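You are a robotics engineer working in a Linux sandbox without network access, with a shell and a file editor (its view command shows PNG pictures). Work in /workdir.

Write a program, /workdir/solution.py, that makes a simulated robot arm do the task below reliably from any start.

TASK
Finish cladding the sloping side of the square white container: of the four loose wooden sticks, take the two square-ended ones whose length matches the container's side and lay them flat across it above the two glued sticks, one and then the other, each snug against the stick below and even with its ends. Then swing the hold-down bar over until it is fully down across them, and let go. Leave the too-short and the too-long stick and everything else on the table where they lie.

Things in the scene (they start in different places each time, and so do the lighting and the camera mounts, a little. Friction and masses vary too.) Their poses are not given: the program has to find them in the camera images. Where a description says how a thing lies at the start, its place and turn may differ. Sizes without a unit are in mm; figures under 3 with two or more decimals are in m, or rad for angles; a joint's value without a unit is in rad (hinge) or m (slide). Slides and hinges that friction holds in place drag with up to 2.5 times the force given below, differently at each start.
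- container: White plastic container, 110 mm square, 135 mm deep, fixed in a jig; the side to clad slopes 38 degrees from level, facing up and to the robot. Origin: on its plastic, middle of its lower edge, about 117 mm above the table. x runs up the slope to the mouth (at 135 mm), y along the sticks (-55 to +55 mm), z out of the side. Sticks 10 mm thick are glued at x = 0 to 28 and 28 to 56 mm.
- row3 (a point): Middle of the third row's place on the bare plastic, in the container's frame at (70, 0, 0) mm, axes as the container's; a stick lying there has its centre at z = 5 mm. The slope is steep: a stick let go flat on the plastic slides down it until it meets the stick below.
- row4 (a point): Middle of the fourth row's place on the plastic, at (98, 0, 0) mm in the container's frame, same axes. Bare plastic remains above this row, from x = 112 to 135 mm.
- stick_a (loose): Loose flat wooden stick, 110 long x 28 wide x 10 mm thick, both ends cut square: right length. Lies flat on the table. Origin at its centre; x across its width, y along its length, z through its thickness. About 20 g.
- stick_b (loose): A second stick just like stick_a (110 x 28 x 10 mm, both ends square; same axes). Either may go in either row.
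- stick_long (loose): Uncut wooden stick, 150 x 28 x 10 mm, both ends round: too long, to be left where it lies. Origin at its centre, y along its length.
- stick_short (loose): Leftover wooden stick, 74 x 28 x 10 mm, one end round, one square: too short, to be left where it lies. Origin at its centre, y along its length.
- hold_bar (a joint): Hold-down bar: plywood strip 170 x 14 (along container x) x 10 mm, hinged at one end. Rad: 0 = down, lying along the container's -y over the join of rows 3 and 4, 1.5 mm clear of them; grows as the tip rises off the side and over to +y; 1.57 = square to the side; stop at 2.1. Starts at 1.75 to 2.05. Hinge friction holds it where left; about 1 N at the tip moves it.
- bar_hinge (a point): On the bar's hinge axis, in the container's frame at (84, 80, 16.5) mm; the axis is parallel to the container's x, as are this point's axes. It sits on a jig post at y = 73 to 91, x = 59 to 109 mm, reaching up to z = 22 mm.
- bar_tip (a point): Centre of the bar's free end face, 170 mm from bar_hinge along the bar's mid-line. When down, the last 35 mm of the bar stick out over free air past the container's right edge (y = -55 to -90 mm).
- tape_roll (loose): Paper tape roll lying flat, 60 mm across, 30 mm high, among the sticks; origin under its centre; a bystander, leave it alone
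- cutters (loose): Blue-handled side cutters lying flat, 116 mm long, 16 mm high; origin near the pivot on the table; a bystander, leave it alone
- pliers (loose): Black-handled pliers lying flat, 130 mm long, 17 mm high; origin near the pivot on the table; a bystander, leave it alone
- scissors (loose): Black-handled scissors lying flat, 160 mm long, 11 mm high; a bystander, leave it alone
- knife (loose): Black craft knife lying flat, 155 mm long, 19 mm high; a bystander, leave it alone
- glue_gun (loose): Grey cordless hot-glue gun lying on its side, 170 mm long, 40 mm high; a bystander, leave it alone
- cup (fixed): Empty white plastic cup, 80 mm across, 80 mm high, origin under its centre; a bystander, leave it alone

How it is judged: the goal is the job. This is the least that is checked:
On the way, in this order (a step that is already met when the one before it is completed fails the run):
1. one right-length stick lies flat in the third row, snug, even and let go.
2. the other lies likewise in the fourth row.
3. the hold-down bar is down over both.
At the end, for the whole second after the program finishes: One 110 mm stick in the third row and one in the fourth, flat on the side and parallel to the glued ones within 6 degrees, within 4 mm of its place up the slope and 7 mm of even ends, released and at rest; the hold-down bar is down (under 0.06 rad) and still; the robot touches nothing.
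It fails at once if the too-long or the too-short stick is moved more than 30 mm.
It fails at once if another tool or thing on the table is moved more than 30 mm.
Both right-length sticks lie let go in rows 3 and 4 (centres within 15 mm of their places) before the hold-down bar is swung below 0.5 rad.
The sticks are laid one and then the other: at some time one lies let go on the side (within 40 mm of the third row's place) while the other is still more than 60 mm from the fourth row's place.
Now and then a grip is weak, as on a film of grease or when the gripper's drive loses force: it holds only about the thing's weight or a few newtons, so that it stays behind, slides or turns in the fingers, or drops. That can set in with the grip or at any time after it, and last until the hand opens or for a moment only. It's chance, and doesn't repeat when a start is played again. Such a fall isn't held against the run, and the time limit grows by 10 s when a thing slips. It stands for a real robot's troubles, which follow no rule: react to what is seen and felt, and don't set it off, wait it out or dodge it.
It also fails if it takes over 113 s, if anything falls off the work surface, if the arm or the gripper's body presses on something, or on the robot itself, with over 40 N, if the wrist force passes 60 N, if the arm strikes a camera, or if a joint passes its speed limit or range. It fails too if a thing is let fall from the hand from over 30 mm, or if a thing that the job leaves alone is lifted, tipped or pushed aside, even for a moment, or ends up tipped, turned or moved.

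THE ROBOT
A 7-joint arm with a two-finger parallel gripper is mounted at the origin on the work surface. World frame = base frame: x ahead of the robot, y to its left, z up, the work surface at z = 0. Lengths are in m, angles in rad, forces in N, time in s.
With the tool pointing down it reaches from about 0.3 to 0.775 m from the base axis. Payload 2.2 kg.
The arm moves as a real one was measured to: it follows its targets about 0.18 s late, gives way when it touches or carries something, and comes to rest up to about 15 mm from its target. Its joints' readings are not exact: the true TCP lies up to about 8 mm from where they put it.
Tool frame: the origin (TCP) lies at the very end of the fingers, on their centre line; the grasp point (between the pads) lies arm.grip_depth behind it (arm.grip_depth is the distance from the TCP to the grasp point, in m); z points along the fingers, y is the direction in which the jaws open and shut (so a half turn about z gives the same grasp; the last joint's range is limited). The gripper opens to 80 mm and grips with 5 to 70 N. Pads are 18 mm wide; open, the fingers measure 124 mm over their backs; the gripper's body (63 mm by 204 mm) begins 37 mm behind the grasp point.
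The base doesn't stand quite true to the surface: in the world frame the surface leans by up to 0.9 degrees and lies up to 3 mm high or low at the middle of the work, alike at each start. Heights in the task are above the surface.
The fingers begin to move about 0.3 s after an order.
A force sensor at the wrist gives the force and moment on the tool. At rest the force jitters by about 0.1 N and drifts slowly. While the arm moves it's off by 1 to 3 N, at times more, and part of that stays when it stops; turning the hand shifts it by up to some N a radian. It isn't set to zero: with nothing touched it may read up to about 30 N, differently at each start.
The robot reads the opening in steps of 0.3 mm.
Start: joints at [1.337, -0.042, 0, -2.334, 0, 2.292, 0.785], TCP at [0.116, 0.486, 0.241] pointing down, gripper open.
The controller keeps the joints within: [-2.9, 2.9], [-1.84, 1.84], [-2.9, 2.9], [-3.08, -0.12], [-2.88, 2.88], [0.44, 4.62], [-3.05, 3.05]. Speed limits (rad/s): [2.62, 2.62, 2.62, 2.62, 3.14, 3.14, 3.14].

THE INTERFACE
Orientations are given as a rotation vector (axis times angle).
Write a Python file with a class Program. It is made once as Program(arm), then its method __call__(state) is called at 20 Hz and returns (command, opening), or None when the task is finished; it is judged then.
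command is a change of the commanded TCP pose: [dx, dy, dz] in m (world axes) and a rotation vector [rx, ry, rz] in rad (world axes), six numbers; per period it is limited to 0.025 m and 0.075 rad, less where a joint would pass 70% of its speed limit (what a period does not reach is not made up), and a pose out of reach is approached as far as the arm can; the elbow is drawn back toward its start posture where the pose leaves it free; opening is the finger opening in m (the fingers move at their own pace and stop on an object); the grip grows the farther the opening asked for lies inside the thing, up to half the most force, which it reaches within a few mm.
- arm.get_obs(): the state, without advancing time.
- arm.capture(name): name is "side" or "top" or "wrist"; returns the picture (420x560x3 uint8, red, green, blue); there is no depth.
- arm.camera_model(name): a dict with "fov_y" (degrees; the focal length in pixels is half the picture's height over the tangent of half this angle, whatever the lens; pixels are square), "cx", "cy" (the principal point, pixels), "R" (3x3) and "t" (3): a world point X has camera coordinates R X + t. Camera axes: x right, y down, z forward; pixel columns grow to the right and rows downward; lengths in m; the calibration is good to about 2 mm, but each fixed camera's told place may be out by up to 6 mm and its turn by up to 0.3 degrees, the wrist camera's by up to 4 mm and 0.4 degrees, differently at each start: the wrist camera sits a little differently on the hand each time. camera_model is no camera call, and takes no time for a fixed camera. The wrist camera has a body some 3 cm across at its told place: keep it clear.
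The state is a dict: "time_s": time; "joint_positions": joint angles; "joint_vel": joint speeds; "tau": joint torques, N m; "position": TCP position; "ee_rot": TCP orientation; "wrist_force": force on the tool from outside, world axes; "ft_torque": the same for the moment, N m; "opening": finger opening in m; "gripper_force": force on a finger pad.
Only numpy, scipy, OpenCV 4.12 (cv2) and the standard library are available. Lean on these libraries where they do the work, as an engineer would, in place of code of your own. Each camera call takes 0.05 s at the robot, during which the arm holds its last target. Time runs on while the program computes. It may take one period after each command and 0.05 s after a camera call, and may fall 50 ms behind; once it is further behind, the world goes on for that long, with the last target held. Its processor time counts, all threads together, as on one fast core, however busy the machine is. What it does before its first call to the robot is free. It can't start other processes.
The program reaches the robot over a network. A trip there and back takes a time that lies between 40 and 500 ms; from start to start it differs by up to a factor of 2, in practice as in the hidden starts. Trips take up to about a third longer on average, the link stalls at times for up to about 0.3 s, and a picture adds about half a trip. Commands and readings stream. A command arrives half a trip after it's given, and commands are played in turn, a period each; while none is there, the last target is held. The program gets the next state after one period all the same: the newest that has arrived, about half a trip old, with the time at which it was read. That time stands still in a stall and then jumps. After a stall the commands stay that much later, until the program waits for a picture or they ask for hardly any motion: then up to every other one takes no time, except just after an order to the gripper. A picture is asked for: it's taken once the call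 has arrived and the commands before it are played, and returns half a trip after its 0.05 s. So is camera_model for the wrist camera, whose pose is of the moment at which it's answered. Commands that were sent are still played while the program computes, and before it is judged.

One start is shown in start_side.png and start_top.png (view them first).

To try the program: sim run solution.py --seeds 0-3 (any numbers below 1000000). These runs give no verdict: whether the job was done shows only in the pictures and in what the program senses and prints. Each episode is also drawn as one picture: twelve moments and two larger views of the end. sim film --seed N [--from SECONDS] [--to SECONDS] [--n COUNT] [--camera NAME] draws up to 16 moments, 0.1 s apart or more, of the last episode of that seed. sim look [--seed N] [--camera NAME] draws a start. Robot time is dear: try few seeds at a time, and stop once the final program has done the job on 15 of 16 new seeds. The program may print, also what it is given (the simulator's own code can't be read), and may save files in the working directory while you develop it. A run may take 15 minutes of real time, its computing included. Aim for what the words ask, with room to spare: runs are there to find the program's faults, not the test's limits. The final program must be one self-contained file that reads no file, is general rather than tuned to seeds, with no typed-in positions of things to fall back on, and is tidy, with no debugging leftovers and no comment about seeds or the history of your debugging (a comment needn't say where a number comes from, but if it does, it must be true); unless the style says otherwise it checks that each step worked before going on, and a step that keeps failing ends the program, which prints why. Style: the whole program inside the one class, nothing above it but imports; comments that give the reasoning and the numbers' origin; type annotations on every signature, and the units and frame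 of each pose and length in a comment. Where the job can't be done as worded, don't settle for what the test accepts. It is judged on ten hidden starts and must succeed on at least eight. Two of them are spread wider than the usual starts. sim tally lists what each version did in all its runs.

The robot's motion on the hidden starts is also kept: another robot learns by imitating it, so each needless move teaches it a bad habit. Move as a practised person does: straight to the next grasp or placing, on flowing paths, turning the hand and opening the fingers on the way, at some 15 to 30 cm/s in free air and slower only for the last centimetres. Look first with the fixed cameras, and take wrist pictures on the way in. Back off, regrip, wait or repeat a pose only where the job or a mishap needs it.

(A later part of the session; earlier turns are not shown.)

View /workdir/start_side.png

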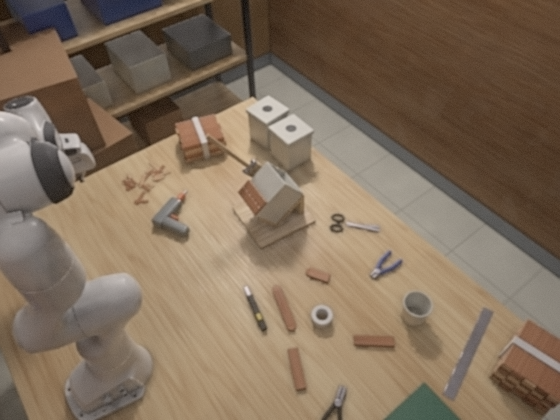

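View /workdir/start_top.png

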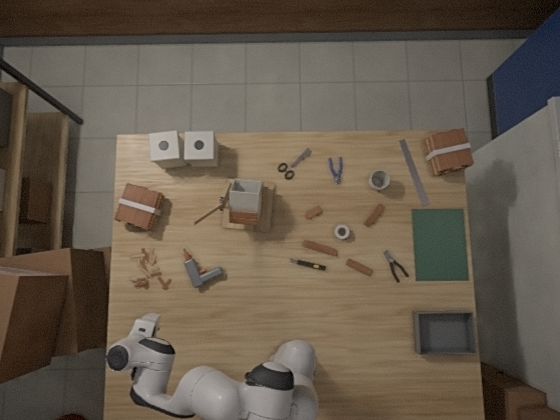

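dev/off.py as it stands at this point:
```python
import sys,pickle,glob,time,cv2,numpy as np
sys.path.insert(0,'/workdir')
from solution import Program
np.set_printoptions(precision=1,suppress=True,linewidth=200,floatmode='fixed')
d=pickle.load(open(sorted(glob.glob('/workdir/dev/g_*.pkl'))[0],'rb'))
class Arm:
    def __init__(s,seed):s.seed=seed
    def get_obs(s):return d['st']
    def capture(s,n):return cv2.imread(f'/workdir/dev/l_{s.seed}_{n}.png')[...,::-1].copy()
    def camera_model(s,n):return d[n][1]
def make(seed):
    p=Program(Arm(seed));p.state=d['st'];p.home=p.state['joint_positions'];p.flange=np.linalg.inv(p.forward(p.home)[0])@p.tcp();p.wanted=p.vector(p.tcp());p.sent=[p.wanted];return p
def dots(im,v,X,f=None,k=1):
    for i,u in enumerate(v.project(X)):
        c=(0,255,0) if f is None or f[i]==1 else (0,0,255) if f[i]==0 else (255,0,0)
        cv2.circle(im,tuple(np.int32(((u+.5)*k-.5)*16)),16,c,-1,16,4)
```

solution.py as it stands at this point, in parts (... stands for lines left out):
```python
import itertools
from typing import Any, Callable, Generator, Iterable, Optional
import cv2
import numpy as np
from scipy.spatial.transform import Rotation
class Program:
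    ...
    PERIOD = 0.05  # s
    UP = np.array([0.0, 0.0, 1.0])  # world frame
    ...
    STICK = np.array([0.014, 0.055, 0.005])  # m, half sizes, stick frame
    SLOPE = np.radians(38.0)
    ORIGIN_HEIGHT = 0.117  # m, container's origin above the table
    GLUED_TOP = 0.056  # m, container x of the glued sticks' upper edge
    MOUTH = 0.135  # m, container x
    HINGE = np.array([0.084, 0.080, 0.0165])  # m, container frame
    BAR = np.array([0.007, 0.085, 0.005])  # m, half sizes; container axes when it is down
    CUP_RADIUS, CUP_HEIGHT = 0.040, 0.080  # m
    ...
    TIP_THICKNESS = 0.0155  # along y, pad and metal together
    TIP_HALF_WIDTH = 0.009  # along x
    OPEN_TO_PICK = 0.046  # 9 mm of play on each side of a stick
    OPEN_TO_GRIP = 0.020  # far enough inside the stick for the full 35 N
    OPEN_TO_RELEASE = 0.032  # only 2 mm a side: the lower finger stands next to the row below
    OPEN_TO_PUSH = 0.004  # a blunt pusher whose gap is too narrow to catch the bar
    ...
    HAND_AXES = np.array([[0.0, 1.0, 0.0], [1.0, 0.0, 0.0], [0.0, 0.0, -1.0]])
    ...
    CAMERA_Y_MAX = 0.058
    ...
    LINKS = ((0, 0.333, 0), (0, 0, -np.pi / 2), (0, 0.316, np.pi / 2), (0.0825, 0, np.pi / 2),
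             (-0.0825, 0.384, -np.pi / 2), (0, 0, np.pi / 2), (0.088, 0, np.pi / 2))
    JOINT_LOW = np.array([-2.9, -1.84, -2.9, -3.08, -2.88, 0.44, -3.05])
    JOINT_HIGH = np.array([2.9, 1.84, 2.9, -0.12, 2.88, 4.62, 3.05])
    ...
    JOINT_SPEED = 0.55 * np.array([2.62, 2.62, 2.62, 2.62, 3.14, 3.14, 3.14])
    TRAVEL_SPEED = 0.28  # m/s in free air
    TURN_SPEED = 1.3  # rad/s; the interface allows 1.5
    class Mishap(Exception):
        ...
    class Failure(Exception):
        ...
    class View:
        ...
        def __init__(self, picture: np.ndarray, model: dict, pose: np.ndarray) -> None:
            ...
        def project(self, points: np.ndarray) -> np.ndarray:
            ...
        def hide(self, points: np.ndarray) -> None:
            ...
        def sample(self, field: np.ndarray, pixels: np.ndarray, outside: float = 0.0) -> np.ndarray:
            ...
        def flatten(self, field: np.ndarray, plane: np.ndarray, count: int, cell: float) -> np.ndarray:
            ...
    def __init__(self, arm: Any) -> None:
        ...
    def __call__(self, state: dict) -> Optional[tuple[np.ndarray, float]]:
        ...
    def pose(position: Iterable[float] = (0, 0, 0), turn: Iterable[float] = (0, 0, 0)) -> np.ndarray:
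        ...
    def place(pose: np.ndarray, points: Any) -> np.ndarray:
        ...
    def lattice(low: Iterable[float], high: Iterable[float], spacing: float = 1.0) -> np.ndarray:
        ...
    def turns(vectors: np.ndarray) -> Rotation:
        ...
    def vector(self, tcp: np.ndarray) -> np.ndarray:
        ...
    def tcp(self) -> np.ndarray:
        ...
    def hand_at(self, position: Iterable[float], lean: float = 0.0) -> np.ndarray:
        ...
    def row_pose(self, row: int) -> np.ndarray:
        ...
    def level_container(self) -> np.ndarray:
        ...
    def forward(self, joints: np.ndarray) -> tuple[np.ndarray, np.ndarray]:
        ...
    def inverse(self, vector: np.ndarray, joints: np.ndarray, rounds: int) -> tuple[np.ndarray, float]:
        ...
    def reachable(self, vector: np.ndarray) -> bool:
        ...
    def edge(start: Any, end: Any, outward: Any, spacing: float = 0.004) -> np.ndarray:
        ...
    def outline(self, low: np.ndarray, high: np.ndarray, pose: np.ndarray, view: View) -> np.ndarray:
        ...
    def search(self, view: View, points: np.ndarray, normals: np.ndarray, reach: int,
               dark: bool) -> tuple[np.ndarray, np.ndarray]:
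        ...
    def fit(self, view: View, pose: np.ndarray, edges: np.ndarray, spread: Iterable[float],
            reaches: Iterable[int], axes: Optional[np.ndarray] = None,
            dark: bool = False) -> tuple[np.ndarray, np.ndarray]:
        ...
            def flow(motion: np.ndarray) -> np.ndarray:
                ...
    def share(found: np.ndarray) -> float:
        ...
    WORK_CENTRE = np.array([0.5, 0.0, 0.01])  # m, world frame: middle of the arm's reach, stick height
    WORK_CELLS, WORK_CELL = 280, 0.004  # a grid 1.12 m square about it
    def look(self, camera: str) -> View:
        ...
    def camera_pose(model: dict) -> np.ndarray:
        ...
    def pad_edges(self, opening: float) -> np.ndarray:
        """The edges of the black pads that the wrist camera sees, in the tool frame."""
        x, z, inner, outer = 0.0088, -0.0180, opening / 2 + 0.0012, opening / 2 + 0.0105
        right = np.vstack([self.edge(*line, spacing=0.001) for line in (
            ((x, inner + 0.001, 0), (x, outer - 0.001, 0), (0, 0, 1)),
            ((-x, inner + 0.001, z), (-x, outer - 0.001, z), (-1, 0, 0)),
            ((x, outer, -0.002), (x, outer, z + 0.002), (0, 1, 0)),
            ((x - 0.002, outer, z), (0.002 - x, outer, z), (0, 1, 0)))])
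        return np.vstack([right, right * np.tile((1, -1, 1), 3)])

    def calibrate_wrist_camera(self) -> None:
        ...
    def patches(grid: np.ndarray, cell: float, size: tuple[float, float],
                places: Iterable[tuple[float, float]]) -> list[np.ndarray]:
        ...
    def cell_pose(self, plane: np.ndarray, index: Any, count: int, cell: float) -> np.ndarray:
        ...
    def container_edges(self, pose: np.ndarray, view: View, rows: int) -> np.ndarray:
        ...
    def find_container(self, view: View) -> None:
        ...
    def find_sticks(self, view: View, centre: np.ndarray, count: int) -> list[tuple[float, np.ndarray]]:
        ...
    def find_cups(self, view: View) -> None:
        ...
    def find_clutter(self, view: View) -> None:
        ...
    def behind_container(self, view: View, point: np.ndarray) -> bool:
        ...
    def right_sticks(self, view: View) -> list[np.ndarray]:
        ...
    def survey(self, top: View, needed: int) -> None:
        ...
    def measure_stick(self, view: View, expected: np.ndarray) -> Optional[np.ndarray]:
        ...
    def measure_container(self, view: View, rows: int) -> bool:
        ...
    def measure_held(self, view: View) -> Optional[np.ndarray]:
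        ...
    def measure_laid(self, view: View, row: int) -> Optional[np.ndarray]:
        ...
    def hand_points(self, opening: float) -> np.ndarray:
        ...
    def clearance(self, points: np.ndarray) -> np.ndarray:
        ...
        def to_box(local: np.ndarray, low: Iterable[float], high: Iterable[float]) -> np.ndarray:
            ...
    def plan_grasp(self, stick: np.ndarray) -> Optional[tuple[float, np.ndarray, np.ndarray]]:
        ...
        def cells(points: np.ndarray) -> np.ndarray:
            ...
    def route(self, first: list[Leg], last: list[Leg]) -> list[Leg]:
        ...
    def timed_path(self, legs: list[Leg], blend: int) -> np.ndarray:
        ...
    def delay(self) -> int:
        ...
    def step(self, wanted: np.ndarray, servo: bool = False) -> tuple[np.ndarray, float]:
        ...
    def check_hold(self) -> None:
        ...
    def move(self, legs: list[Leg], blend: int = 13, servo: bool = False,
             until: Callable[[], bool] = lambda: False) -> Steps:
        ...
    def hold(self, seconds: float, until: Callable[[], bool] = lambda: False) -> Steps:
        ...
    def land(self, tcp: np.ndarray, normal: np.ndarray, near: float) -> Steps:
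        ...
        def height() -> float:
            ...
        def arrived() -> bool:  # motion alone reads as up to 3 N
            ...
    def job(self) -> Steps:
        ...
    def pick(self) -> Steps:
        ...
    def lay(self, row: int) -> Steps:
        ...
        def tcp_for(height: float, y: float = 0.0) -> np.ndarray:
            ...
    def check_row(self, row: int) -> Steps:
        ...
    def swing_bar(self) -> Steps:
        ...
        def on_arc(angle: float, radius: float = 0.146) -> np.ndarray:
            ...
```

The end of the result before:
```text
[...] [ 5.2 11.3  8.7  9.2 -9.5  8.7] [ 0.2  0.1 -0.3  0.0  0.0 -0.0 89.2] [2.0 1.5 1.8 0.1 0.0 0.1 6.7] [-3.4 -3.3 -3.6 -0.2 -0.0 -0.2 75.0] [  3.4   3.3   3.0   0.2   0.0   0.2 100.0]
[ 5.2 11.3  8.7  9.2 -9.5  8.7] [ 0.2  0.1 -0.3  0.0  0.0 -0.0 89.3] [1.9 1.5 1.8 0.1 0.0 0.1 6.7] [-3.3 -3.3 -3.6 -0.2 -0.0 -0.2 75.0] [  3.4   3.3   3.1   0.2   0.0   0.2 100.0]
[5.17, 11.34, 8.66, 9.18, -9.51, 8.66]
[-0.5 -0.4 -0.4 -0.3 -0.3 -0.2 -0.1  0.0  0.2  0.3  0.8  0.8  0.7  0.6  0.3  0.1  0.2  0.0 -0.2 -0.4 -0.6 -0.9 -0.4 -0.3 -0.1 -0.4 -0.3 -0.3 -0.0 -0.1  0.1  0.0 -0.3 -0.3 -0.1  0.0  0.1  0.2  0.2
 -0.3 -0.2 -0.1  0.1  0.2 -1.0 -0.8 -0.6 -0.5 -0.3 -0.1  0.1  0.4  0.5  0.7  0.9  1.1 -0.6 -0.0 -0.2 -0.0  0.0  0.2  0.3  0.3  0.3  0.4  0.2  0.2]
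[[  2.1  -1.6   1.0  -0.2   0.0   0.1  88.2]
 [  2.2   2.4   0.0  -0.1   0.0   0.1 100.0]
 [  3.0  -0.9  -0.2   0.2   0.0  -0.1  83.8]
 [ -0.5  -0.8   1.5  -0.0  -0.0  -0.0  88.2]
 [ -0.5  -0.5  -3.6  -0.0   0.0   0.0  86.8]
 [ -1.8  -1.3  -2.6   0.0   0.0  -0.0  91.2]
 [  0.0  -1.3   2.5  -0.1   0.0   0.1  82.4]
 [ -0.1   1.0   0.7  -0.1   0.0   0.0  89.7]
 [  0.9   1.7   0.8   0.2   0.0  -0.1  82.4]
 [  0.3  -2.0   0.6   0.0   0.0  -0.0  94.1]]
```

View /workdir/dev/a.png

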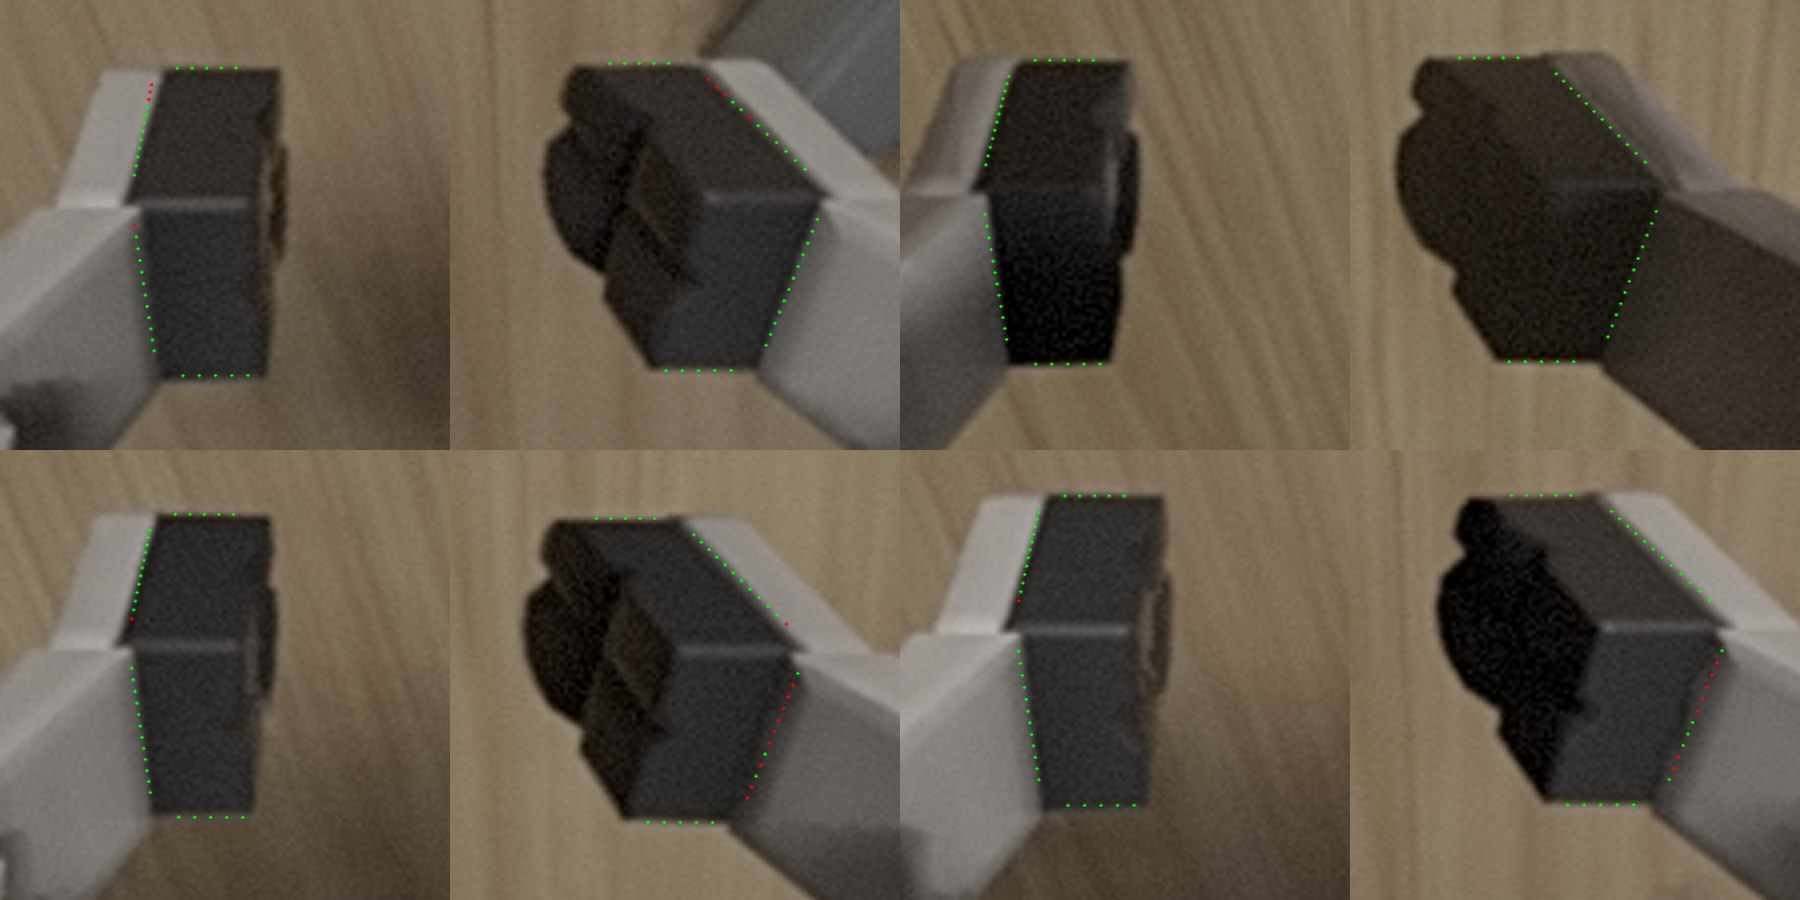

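```bash
cd /workdir; python3 - <<'E'
s=open('solution.py').read()
a=s.index("        x, z, inner, outer = 0.0088");b=s.index("        return np.vstack([right, right * np.tile")
s=s[:a]+'''        # A pad's outer corners (m), fitted to pictures from 60 starts with the camera's
        # mean error taken as zero: at the fingertip, then the two at the pad's back.
        tip, front, rear = np.array([(0.0052, 0.0113, 0), (0.0087, 0.0092, -0.018),
                                     (-0.0095, 0.0087, -0.018)]) + (0, opening / 2, 0)
        inward = np.array([0, -0.001, 0])
        right = np.vstack([self.edge(*line, spacing=0.0012) for line in (
            (tip + inward, tip + 8 * inward, (0, 0, 1)),
            (rear + inward, rear + 8 * inward, (-1, 0, 0)),
            (0.9 * tip + 0.1 * front, 0.1 * tip + 0.9 * front, (0, 1, 0)),
            (0.9 * front + 0.1 * rear, 0.1 * front + 0.9 * rear, (0, 1, 0)))])
'''+s[b:]
open('solution.py','w').write(s)
E
cd dev; cat > t_wrist.py <<'E'
from off import *
log,pics=pickle.load(open('data.pkl','rb'))
p=make(0)
class A:
    def get_obs(s):return s.pic[5]
    def capture(s,n):return s.pic[2]
    def camera_model(s,n):return s.pic[3]
p.arm=A();p.arm.pic=pics[2];p.state=pics[2][5];p.calibrate_wrist_camera()
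p.arm.pic=pics[0];top=p.look('top');p.find_container(top);p.survey(top,2)
def show(T): return np.r_[T[:3,3]*1e3,np.degrees(cv2.Rodrigues(T[:3,:3])[0].ravel())]
print('top',show(p.container),[show(s) for s in p.sticks]);C0=p.container
exp=min(p.sticks,key=lambda s:s[0,3]);ims=[]
for pic in pics[3:]:
    if pic[1]!='wrist':continue
    p.arm.pic=pic;v=p.look('wrist');tag=pic[0];t=time.process_time();im=pic[2][...,::-1].copy()
    if tag in('hover','down','touch'):
        s=p.measure_stick(v,exp);print(tag,None if s is None else show(s),'tcp',p.state['position']*1e3)
        if s is not None: S=s;dots(im,v,p.place(s,p.outline(-p.STICK,p.STICK,s,v)[:,:3]))
    elif tag=='close':
        p.held=np.linalg.inv(p.hand_at((0,0,-.0025),np.radians(15)));
        if p.held[:3,1]@p.tcp()[:3,:3].T@S[:3,1]<0:print('flip')
        print('close',show(np.linalg.inv(p.measure_held(v))),'tcp in stick',p.place(np.linalg.inv(S),p.state['position'])*1e3)
    elif tag in('hover2','down2','touch2'):
        h=p.measure_held(v);v.hide(p.place(p.tcp()@h,p.lattice(-p.STICK-.001,p.STICK+.001)));p.container=C0;ok=p.measure_container(v,2)
        print(tag,ok,show(p.container),'tcp in stick',show(np.linalg.inv(h))[:3],'stick in cont',show(np.linalg.inv(p.container)@p.tcp()@h))
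        dots(im,v,p.place(p.tcp()@h,p.outline(-p.STICK,p.STICK,p.tcp()@h,v)[:,:3]));e=p.container_edges(p.container,v,2);dots(im,v,p.place(p.container,e[:,:3]),p.fit(v,p.container,e,[1e-6]*6,(2,))[1])
    elif tag in('up','up2'):
        ok=p.measure_container(v,3);s=p.measure_laid(v,3);print(tag,ok,show(p.container),show(s));e=p.container_edges(p.container,v,3);dots(im,v,p.place(p.container,e[:,:3]),p.fit(v,p.container,e,[1e-6]*6,(2,))[1])
    else: continue
    print('   %.0f ms'%((time.process_time()-t)*1e3));im[v.hidden>0]//=2
    if tag!='close':ims.append(im)
ims=ims[1:2]+ims[4:];cv2.imwrite('a.png',np.vstack([np.hstack(ims[:3]),np.hstack(ims[3:6])]))
E
python3 t_wrist.py
cat > t_top.py <<'E'
from off import *
ims=[]
for s in range(60):
    p=make(s);p.calibrate_wrist_camera();t=time.process_time();v=p.look('top');p.find_container(v);p.find_cups(v);p.find_clutter(v)
    L=[round(l*1e3) for l,T in p.find_sticks(v,p.WORK_CENTRE,380) if not p.behind_container(v,T[:3,3])and .2<np.linalg.norm(T[:2,3])<.85];p.survey(v,0);t1=time.process_time()
    im=p.arm.capture('top')[...,::-1].copy();txt=''
    for T in p.sticks:
        cv2.polylines(im,[cv2.convexHull(np.int32(v.project(p.place(T,p.lattice(-p.STICK,p.STICK)))))],1,(0,255,0))
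        pl=p.plan_grasp(T)
        if pl:
            c,S,g=pl;txt+=' [c %.1f off %d lean %d yaw %d]'%(c,g[1,3]*1e3,np.degrees(np.arcsin(g[1,2])),np.degrees(p.vector(S@g)[3]))
            t2=time.process_time();legs=p.route([],[(p.vector(S@p.pose((0,0,.11))@g),.28)]);P=p.timed_path(legs,13);txt+=' z%.2f T%.1f cl%d (%.2f)'%(P[:,2].max(),len(P)*.05,1e3*p.clearance(P[:,None,:3]+p.hand_points(.05)@p.turns(P).as_matrix().transpose(0,2,1)).min(),time.process_time()-t2)
        else: txt+=' NOPLAN %s'%(T[:2,3]*100)
    for c in p.cups: cv2.circle(im,tuple(np.int32(v.project(np.r_[c,.08]))),11,(0,0,255))
    print(s,sorted(L),len(p.cups),'%.2f'%(t1-t),txt);ims.append(im[130:310,190:430])
cv2.imwrite('b.png',np.vstack([np.hstack(ims[i:i+8]) for i in range(0,56,8)]));cv2.imwrite('c.png',cv2.resize(p.clutter.T[::-1,::-1]*255,None,fx=3,fy=3))
E
OMP_NUM_THREADS=1 python3 t_top.py
```

View /workdir/dev/a.png

View /workdir/dev/b.png

```text
top [-172.9   71.1  117.0  -11.9  -36.7  -34.7] [array([ 642.4, -142.4,    5.0,    0.0,   -0.0,  135.9]), array([542.1, -82.8,   5.0,   0.0,  -0.0,  85.6]), array([525.0, 111.4,   5.0,   0.0,  -0.0,  -0.9]), array([499.7, 109.7,   5.0,   0.0,   0.0,   0.2])]
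hover None tcp [533.2 -77.6  71.3]
   6 ms
hover None tcp [537.2 -79.2  67.7]
   10 ms
down None tcp [535.7 -78.1  17.7]
   13 ms
touch None tcp [534.6 -77.6   2.7]
   13 ms
0 [66, 111, 113, 116, 117, 150] 7 0.19  [c 2.6 off 0 lean 14 yaw 46] z0.24 T3.6 cl69 (0.01) [c 0.7 off 0 lean 14 yaw 174] z0.24 T3.2 cl70 (0.01) NOPLAN [49.7 13.0] [c 9.7 off -36 lean 22 yaw 88] z0.24 T2.7 cl30 (0.01)
1 [94, 110, 112, 117, 122, 147] 6 0.19  [c 0.8 off 0 lean 14 yaw 119] z0.24 T4.0 cl69 (0.01) [c 0.6 off 0 lean 14 yaw 163] z0.24 T3.0 cl224 (0.01) NOPLAN [56.9 31.7] NOPLAN [59.6 32.7] [c 3.4 off 0 lean 14 yaw 42] z0.24 T1.5 cl264 (0.01)
2 [75, 97, 110, 112, 118, 130, 146] 6 0.18  [c 1.5 off -26 lean 22 yaw 31] z0.24 T4.0 cl56 (0.01) [c 0.2 off 0 lean 14 yaw 64] z0.24 T3.9 cl78 (0.01) NOPLAN [52.9 27.9] [c 3.1 off -36 lean 14 yaw 219] z0.24 T2.6 cl235 (0.01)
3 [89, 106, 111, 156] 7 0.18  [c 0.6 off 0 lean 14 yaw 162] z0.24 T3.1 cl53 (0.01) [c 0.7 off 0 lean 14 yaw 175] z0.24 T3.6 cl109 (0.01)
4 [95, 97, 112, 113, 117, 142] 6 0.17  [c 1.5 off -36 lean 14 yaw 141] z0.24 T3.6 cl93 (0.01) [c 6.6 off -36 lean 22 yaw -58] z0.24 T4.1 cl61 (0.01) NOPLAN [61.8 11.6] [c 3.3 off 18 lean 22 yaw 39] z0.24 T1.6 cl304 (0.01) [c 0.3 off 0 lean 14 yaw 127] z0.24 T2.7 cl69 (0.01)
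5 [64, 93, 115, 115, 116, 140] 9 0.19  [c 0.1 off 0 lean 14 yaw 92] z0.24 T4.0 cl69 (0.01) NOPLAN [50.1 20.9] [c 0.9 off -18 lean 14 yaw 47] z0.24 T3.1 cl91 (0.01) [c 2.9 off 9 lean 22 yaw 46] z0.24 T1.6 cl116 (0.01)
6 [58, 75, 87, 117, 117, 154] 9 0.19  [c 0.6 off 0 lean 14 yaw 164] z0.24 T3.4 cl45 (0.01) [c 1.1 off 0 lean 14 yaw 107] z0.24 T4.1 cl65 (0.01)
7 [113, 115, 143, 157] 9 0.21  [c 0.3 off 0 lean 14 yaw 125] z0.24 T3.1 cl120 (0.01) [c 0.3 off 0 lean 14 yaw 126] z0.24 T3.9 cl69 (0.01)
8 [62, 82, 113, 113, 119, 123, 152, 164] 5 0.19  [c 0.7 off 0 lean 14 yaw 186] z0.24 T4.0 cl69 (0.01) [c 0.4 off 0 lean 14 yaw 137] z0.24 T3.0 cl183 (0.01) NOPLAN [58.3 27.9] [c 2.4 off -26 lean 14 yaw 292] z0.24 T3.6 cl415 (0.01)
9 [92, 107, 109, 118, 144] 4 0.20  [c 3.2 off -18 lean 14 yaw 9] z0.24 T3.9 cl54 (0.01) [c 0.7 off 0 lean 14 yaw 178] z0.24 T3.0 cl194 (0.01) [c 3.1 off 0 lean 14 yaw 98] z0.24 T2.5 cl260 (0.01)
10 [55, 110, 111, 118, 147] 7 0.18  [c 0.8 off 0 lean 14 yaw 9] z0.24 T3.2 cl84 (0.01) [c 1.3 off -36 lean 14 yaw 110] z0.24 T3.7 cl111 (0.01) NOPLAN [47.3 23.7]
11 [94, 112, 113, 118, 139, 150, 181] 9 0.19  [c 0.2 off 0 lean 14 yaw 106] z0.24 T3.8 cl82 (0.01) [c 0.5 off 0 lean 14 yaw 144] z0.24 T4.0 cl69 (0.01) NOPLAN [50.6 15.1] [c 0.4 off 0 lean 14 yaw 38] z0.24 T1.5 cl121 (0.01)
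12 [96, 109, 112, 119, 130, 144, 168] 7 0.19  [c 0.1 off 0 lean 14 yaw 92] z0.24 T3.0 cl135 (0.01) [c 2.5 off 0 lean 14 yaw 148] z0.24 T3.7 cl69 (0.01) NOPLAN [57.8 32.8] [c 3.4 off 0 lean 14 yaw 40] z0.24 T1.6 cl154 (0.01)
13 [112, 113, 147] 8 0.19  [c 1.1 off 0 lean 14 yaw -60] z0.24 T3.9 cl48 (0.01) [c 0.3 off 0 lean 14 yaw 63] z0.24 T3.2 cl52 (0.01)
14 [87, 109, 116, 121, 143] 5 0.19  [c 0.4 off 0 lean 14 yaw 141] z0.24 T3.9 cl71 (0.01) [c 0.6 off 0 lean 14 yaw 30] z0.24 T3.7 cl69 (0.01) NOPLAN [62.9 13.3]
15 [91, 111, 115, 119, 146] 6 0.19  [c 0.5 off 0 lean 14 yaw 24] z0.24 T3.3 cl172 (0.01) [c 0.1 off 0 lean 14 yaw 81] z0.24 T3.9 cl69 (0.01) [c 8.1 off -36 lean 22 yaw 256] z0.24 T3.1 cl45 (0.01)
16 [96, 108, 114, 119, 120, 147] 8 0.19  [c 0.5 off 0 lean 14 yaw 31] z0.24 T3.4 cl114 (0.01) [c 0.4 off 0 lean 14 yaw 40] z0.24 T3.2 cl55 (0.01) NOPLAN [41.7 17.5] NOPLAN [39.4 17.8] [c 0.4 off 0 lean 14 yaw 39] z0.24 T1.5 cl120 (0.01)
17 [109, 112, 152] 5 0.19  [c 1.1 off 0 lean 22 yaw -23] z0.24 T4.4 cl74 (0.01) [c 0.6 off 0 lean 14 yaw 6] z0.24 T3.3 cl161 (0.01)
18 [87, 112, 121, 147, 205] 10 0.19  [c 0.5 off 0 lean 14 yaw 34] z0.24 T3.6 cl104 (0.01) [c 0.4 off 0 lean 14 yaw 131] z0.31 T3.5 cl40 (0.08)
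19 [99, 107, 114, 118, 147] 3 0.20  [c 0.2 off 0 lean 14 yaw 106] z0.24 T2.7 cl117 (0.01) [c 0.6 off 0 lean 14 yaw 172] z0.24 T3.1 cl131 (0.01) [c 3.2 off 0 lean 14 yaw 76] z0.24 T2.3 cl151 (0.01) [c 2.1 off -36 lean 14 yaw 220] z0.24 T2.6 cl151 (0.01)
20 [54, 108, 112, 121, 153, 196] 6 0.19  [c 0.9 off -9 lean 8 yaw 35] z0.24 T3.9 cl73 (0.01) [c 3.8 off 0 lean 14 yaw 45] z0.24 T3.8 cl69 (0.01) NOPLAN [43.2 22.5]
21 [60, 109, 110, 146] 4 0.20  [c 0.6 off 0 lean 14 yaw 99] z0.24 T4.1 cl69 (0.01) [c 0.2 off 0 lean 14 yaw 113] z0.24 T3.0 cl55 (0.01)
22 [98, 101, 109, 117, 150] 3 0.20  [c 0.4 off 0 lean 14 yaw 49] z0.34 T4.5 cl9 (0.09) [c 0.2 off 0 lean 14 yaw 112] z0.34 T3.7 cl16 (0.08) NOPLAN [42.1 33.8] [c 3.0 off 9 lean 22 yaw 41] z0.24 T1.6 cl86 (0.01)
23 [68, 107, 113, 118, 147, 191] 3 0.20  [c 0.2 off 0 lean 14 yaw 67] z0.24 T3.8 cl91 (0.01) [c 1.5 off -18 lean 14 yaw -14] z0.24 T4.1 cl69 (0.01) [c 3.2 off 0 lean 14 yaw 76] z0.24 T2.2 cl281 (0.01)
24 [108, 113, 117, 149] 4 0.19  [c 1.7 off 0 lean 14 yaw 189] z0.24 T4.0 cl64 (0.01) [c 0.3 off 0 lean 14 yaw 119] z0.24 T3.1 cl148 (0.01) NOPLAN [57.4 20.5]
25 [91, 110, 111, 148] 8 0.21  [c 0.7 off 0 lean 14 yaw 5] z0.24 T3.4 cl104 (0.01) [c 0.2 off 0 lean 14 yaw 67] z0.24 T3.9 cl73 (0.01)
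26 [113, 116, 151] 7 0.19  [c 5.4 off -36 lean 22 yaw -95] z0.24 T3.8 cl30 (0.01) [c 0.1 off 0 lean 14 yaw 91] z0.34 T3.8 cl50 (0.07)
27 [74, 87, 87, 110, 117, 121, 153] 6 0.20  [c 0.2 off 0 lean 14 yaw 69] z0.24 T3.5 cl122 (0.01) [c 3.1 off 0 lean 14 yaw 81] z0.24 T2.5 cl288 (0.01) [c 2.3 off 0 lean 14 yaw 122] z0.24 T3.8 cl76 (0.01)
28 [32, 97, 110, 113, 121, 132, 143] 10 0.20  [c 0.2 off 0 lean 14 yaw 105] z0.24 T3.4 cl51 (0.01) [c 2.0 off -18 lean 22 yaw -72] z0.24 T3.9 cl40 (0.01) NOPLAN [50.2 18.6] [c 0.3 off 0 lean 14 yaw 128] z0.24 T2.2 cl69 (0.01)
29 [54, 111, 113, 145] 4 0.20  [c 0.1 off 0 lean 14 yaw 98] z0.34 T3.7 cl27 (0.09) [c 0.5 off 0 lean 14 yaw 23] z0.34 T4.3 cl27 (0.09)
30 [98, 109, 111, 117, 149] 8 0.22  [c 0.7 off 0 lean 14 yaw 0] z0.24 T3.8 cl102 (0.01) [c 1.3 off 0 lean 14 yaw 43] z0.24 T4.2 cl69 (0.01) NOPLAN [46.1 21.3] [c 3.4 off 0 lean 14 yaw 46] z0.24 T1.5 cl106 (0.01)
31 [112, 115, 147, 170] 8 0.22  [c 0.3 off 0 lean 14 yaw 124] z0.24 T4.0 cl72 (0.01) [c 0.2 off 0 lean 14 yaw 112] z0.24 T3.1 cl86 (0.01)
32 [108, 109, 118, 158] 6 0.20  [c 0.3 off 0 lean 14 yaw 53] z0.24 T3.9 cl86 (0.01) [c 0.2 off 0 lean 14 yaw 111] z0.24 T2.7 cl132 (0.01) [c 3.1 off 0 lean 14 yaw 83] z0.24 T2.7 cl132 (0.01)
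33 [58, 62, 78, 94, 111, 113, 125, 151] 4 0.22  [c 5.0 off -26 lean 22 yaw -30] z0.24 T4.2 cl64 (0.01) [c 0.8 off 0 lean 14 yaw 155] z0.24 T3.3 cl71 (0.01) NOPLAN [61.4 20.3] [c 0.9 off 9 lean 22 yaw 38] z0.24 T1.7 cl50 (0.01)
34 [57, 109, 112, 153] 5 0.20  [c 1.6 off -26 lean 14 yaw -14] z0.24 T3.8 cl49 (0.01) [c 0.5 off 0 lean 14 yaw 23] z0.31 T3.6 cl43 (0.06)
35 [88, 117, 118, 125, 152] 7 0.26  NOPLAN [39.6 26.4] [c 1.2 off 0 lean 14 yaw -67] z0.24 T4.0 cl56 (0.01) [c 2.2 off 0 lean 14 yaw 105] z0.24 T2.9 cl86 (0.01)
36 [57, 113, 116, 120, 154] 9 0.25  [c 1.3 off 0 lean 14 yaw -91] z0.24 T3.7 cl71 (0.01) [c 0.2 off 0 lean 14 yaw 109] z0.24 T3.1 cl91 (0.01) NOPLAN [51.6 19.7]
37 [59, 66, 111, 113, 154] 8 0.22  [c 0.2 off 0 lean 14 yaw 105] z0.24 T3.2 cl82 (0.01) NOPLAN [ 63.1 -29.0]
38 [94, 109, 112, 119, 144] 4 0.26  [c 2.0 off -26 lean 0 yaw 169] z0.24 T4.0 cl77 (0.01) [c 0.4 off 0 lean 14 yaw 37] z0.24 T3.2 cl128 (0.01) [c 3.1 off 0 lean 14 yaw 91] z0.24 T2.7 cl288 (0.01) [c 3.4 off 0 lean 14 yaw 39] z0.24 T1.7 cl292 (0.01)
39 [112, 114, 123, 149] 7 0.27  [c 0.6 off 0 lean 14 yaw 19] z0.24 T3.2 cl134 (0.01) [c 3.1 off 0 lean 22 yaw -12] z0.24 T4.0 cl64 (0.01) NOPLAN [55.8 18.5]
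40 [46, 56, 114, 115, 130, 146] 10 0.26  NOPLAN [ 49.2 -42.9] [c 0.6 off 0 lean 14 yaw 19] z0.24 T4.0 cl23 (0.02)
41 [95, 112, 113, 116, 118, 150] 6 0.30  [c 0.4 off 0 lean 14 yaw 48] z0.24 T3.0 cl134 (0.01) [c 1.4 off -36 lean 14 yaw 60] z0.24 T4.0 cl69 (0.01) [c 3.1 off 0 lean 14 yaw 95] z0.24 T2.6 cl131 (0.01) [c 3.1 off 0 lean 14 yaw 98] z0.24 T2.7 cl132 (0.01) [c 3.4 off 0 lean 14 yaw 40] z0.24 T1.6 cl99 (0.01)
42 [61, 109, 113, 119, 146] 6 0.28  [c 0.3 off 0 lean 14 yaw 127] z0.24 T2.8 cl162 (0.01) [c 0.2 off 0 lean 14 yaw 106] z0.24 T3.5 cl120 (0.01) NOPLAN [52.1 34.4]
43 [90, 112, 114, 119, 159, 206] 10 0.24  [c 0.1 off 0 lean 14 yaw 81] z0.24 T3.2 cl61 (0.01) [c 0.4 off 0 lean 14 yaw 48] z0.24 T3.5 cl138 (0.01) NOPLAN [43.9 17.4]
44 [55, 107, 108, 115, 117, 147] 6 0.27  [c 3.9 off 0 lean 22 yaw 90] z0.24 T4.2 cl58 (0.01) [c 1.6 off -36 lean 14 yaw 20] z0.24 T3.9 cl69 (0.01) NOPLAN [52.6 20.8] NOPLAN [55.0 21.6]
45 [57, 110, 113, 119, 150, 180] 8 0.23  [c 2.3 off -18 lean 8 yaw -142] z0.24 T4.1 cl73 (0.01) [c 1.6 off -26 lean 14 yaw -11] z0.24 T3.6 cl135 (0.01) [c 9.3 off -36 lean 22 yaw 97] z0.24 T2.7 cl34 (0.01)
46 [97, 114, 118, 146] 6 0.22  [c 6.7 off -36 lean 22 yaw -21] z0.24 T4.2 cl56 (0.01) [c 1.0 off 0 lean 22 yaw -10] z0.24 T2.9 cl49 (0.01) [c 0.4 off 0 lean 14 yaw 40] z0.24 T1.7 cl119 (0.01)
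47 [62, 77, 116, 118, 152, 195] 10 0.24  [c 2.3 off -18 lean 14 yaw -48] z0.24 T4.0 cl31 (0.01) [c 0.2 off 0 lean 14 yaw 104] z0.34 T3.9 cl45 (0.09)
48 [52, 79, 111, 113, 120, 127, 144, 182] 9 0.23  [c 1.8 off 0 lean 14 yaw 3] z0.24 T3.2 cl185 (0.01) [c 0.1 off 0 lean 14 yaw 82] z0.24 T2.9 cl163 (0.01) NOPLAN [56.0 32.3] [c 0.4 off 0 lean 14 yaw 134] z0.24 T2.2 cl69 (0.01)
49 [94, 109, 119, 152, 194] 9 0.24  [c 0.3 off 0 lean 14 yaw 125] z0.34 T3.6 cl41 (0.08) [c 0.5 off 0 lean 14 yaw 33] z0.34 T3.5 cl38 (0.08) [c 1.0 off 0 lean 14 yaw 220] z0.24 T2.6 cl3 (0.11)
50 [57, 114, 116, 117, 120, 149, 190] 7 0.24  [c 0.3 off 0 lean 14 yaw 55] z0.24 T3.1 cl136 (0.01) [c 9.9 off -36 lean 22 yaw 102] z0.24 T2.8 cl32 (0.01) [c 0.4 off 0 lean 14 yaw 46] z0.24 T3.9 cl70 (0.01) [c 9.8 off -36 lean 22 yaw 101] z0.24 T2.9 cl30 (0.01)
51 [30, 110, 112, 118, 148] 6 0.24  [c 4.5 off -26 lean 22 yaw 191] z0.24 T4.0 cl60 (0.01) [c 1.3 off 18 lean 22 yaw 148] z0.24 T2.9 cl76 (0.01) NOPLAN [64.3 18.3]
52 [91, 108, 115, 118, 126, 145] 7 0.23  [c 2.0 off -36 lean 14 yaw -7] z0.24 T3.8 cl96 (0.01) [c 0.1 off 0 lean 14 yaw 90] z0.24 T3.1 cl115 (0.01) NOPLAN [44.9 30.9] [c 8.6 off -36 lean 22 yaw 163] z0.24 T2.7 cl30 (0.01)
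53 [91, 98, 113, 114, 120, 122, 144, 167] 8 0.23  [c 0.3 off 0 lean 14 yaw 125] z0.24 T3.6 cl99 (0.01) [c 0.4 off 0 lean 14 yaw 37] z0.24 T3.7 cl96 (0.01) NOPLAN [56.5 26.9] NOPLAN [53.8 26.1] [c 0.5 off 0 lean 14 yaw 144] z0.24 T2.1 cl69 (0.01)
54 [87, 110, 113, 117, 143] 6 0.22  [c 0.4 off 0 lean 14 yaw 40] z0.24 T4.0 cl69 (0.01) [c 0.2 off 0 lean 14 yaw 75] z0.24 T3.7 cl76 (0.01) NOPLAN [62.7 18.1]
55 [89, 108, 113, 116, 144] 8 0.25  [c 0.1 off 0 lean 14 yaw 88] z0.24 T3.6 cl90 (0.01) [c 0.6 off 0 lean 14 yaw 172] z0.24 T3.7 cl69 (0.01) NOPLAN [51.9 26.0]
56 [59, 65, 79, 108, 110, 118, 151] 7 0.26  [c 0.3 off 0 lean 14 yaw 128] z0.24 T3.2 cl137 (0.01) [c 2.4 off -26 lean 14 yaw 146] z0.24 T4.2 cl69 (0.01) NOPLAN [50.8 32.0]
57 [97, 110, 111, 120, 150] 5 0.22  [c 5.9 off -36 lean 14 yaw 182] z0.24 T4.4 cl45 (0.01) [c 0.2 off 0 lean 14 yaw 65] z0.24 T3.8 cl92 (0.01) NOPLAN [48.2 28.6] [c 3.0 off -18 lean 14 yaw 44] z0.24 T1.5 cl121 (0.01)
58 [91, 109, 111, 114, 145] 2 0.20  [c 0.1 off 0 lean 14 yaw 87] z0.24 T4.0 cl84 (0.01) [c 0.2 off 0 lean 14 yaw 107] z0.24 T3.7 cl69 (0.01) [c 3.1 off 0 lean 14 yaw 79] z0.24 T2.8 cl316 (0.01)
59 [53, 61, 107, 112, 119, 144, 148] 8 0.21  [c 0.8 off 0 lean 22 yaw 24] z0.24 T3.7 cl69 (0.01) [c 1.2 off -18 lean 14 yaw -1] z0.24 T3.9 cl69 (0.01) NOPLAN [51.0 22.3]
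Traceback (most recent call last):
  File "/workdir/dev/t_wrist.py", line 21, in <module>
    if p.held[:3,1]@p.tcp()[:3,:3].T@S[:3,1]<0:print('flip')
                                     ^
NameError: name 'S' is not defined. Did you mean: 's'?
```

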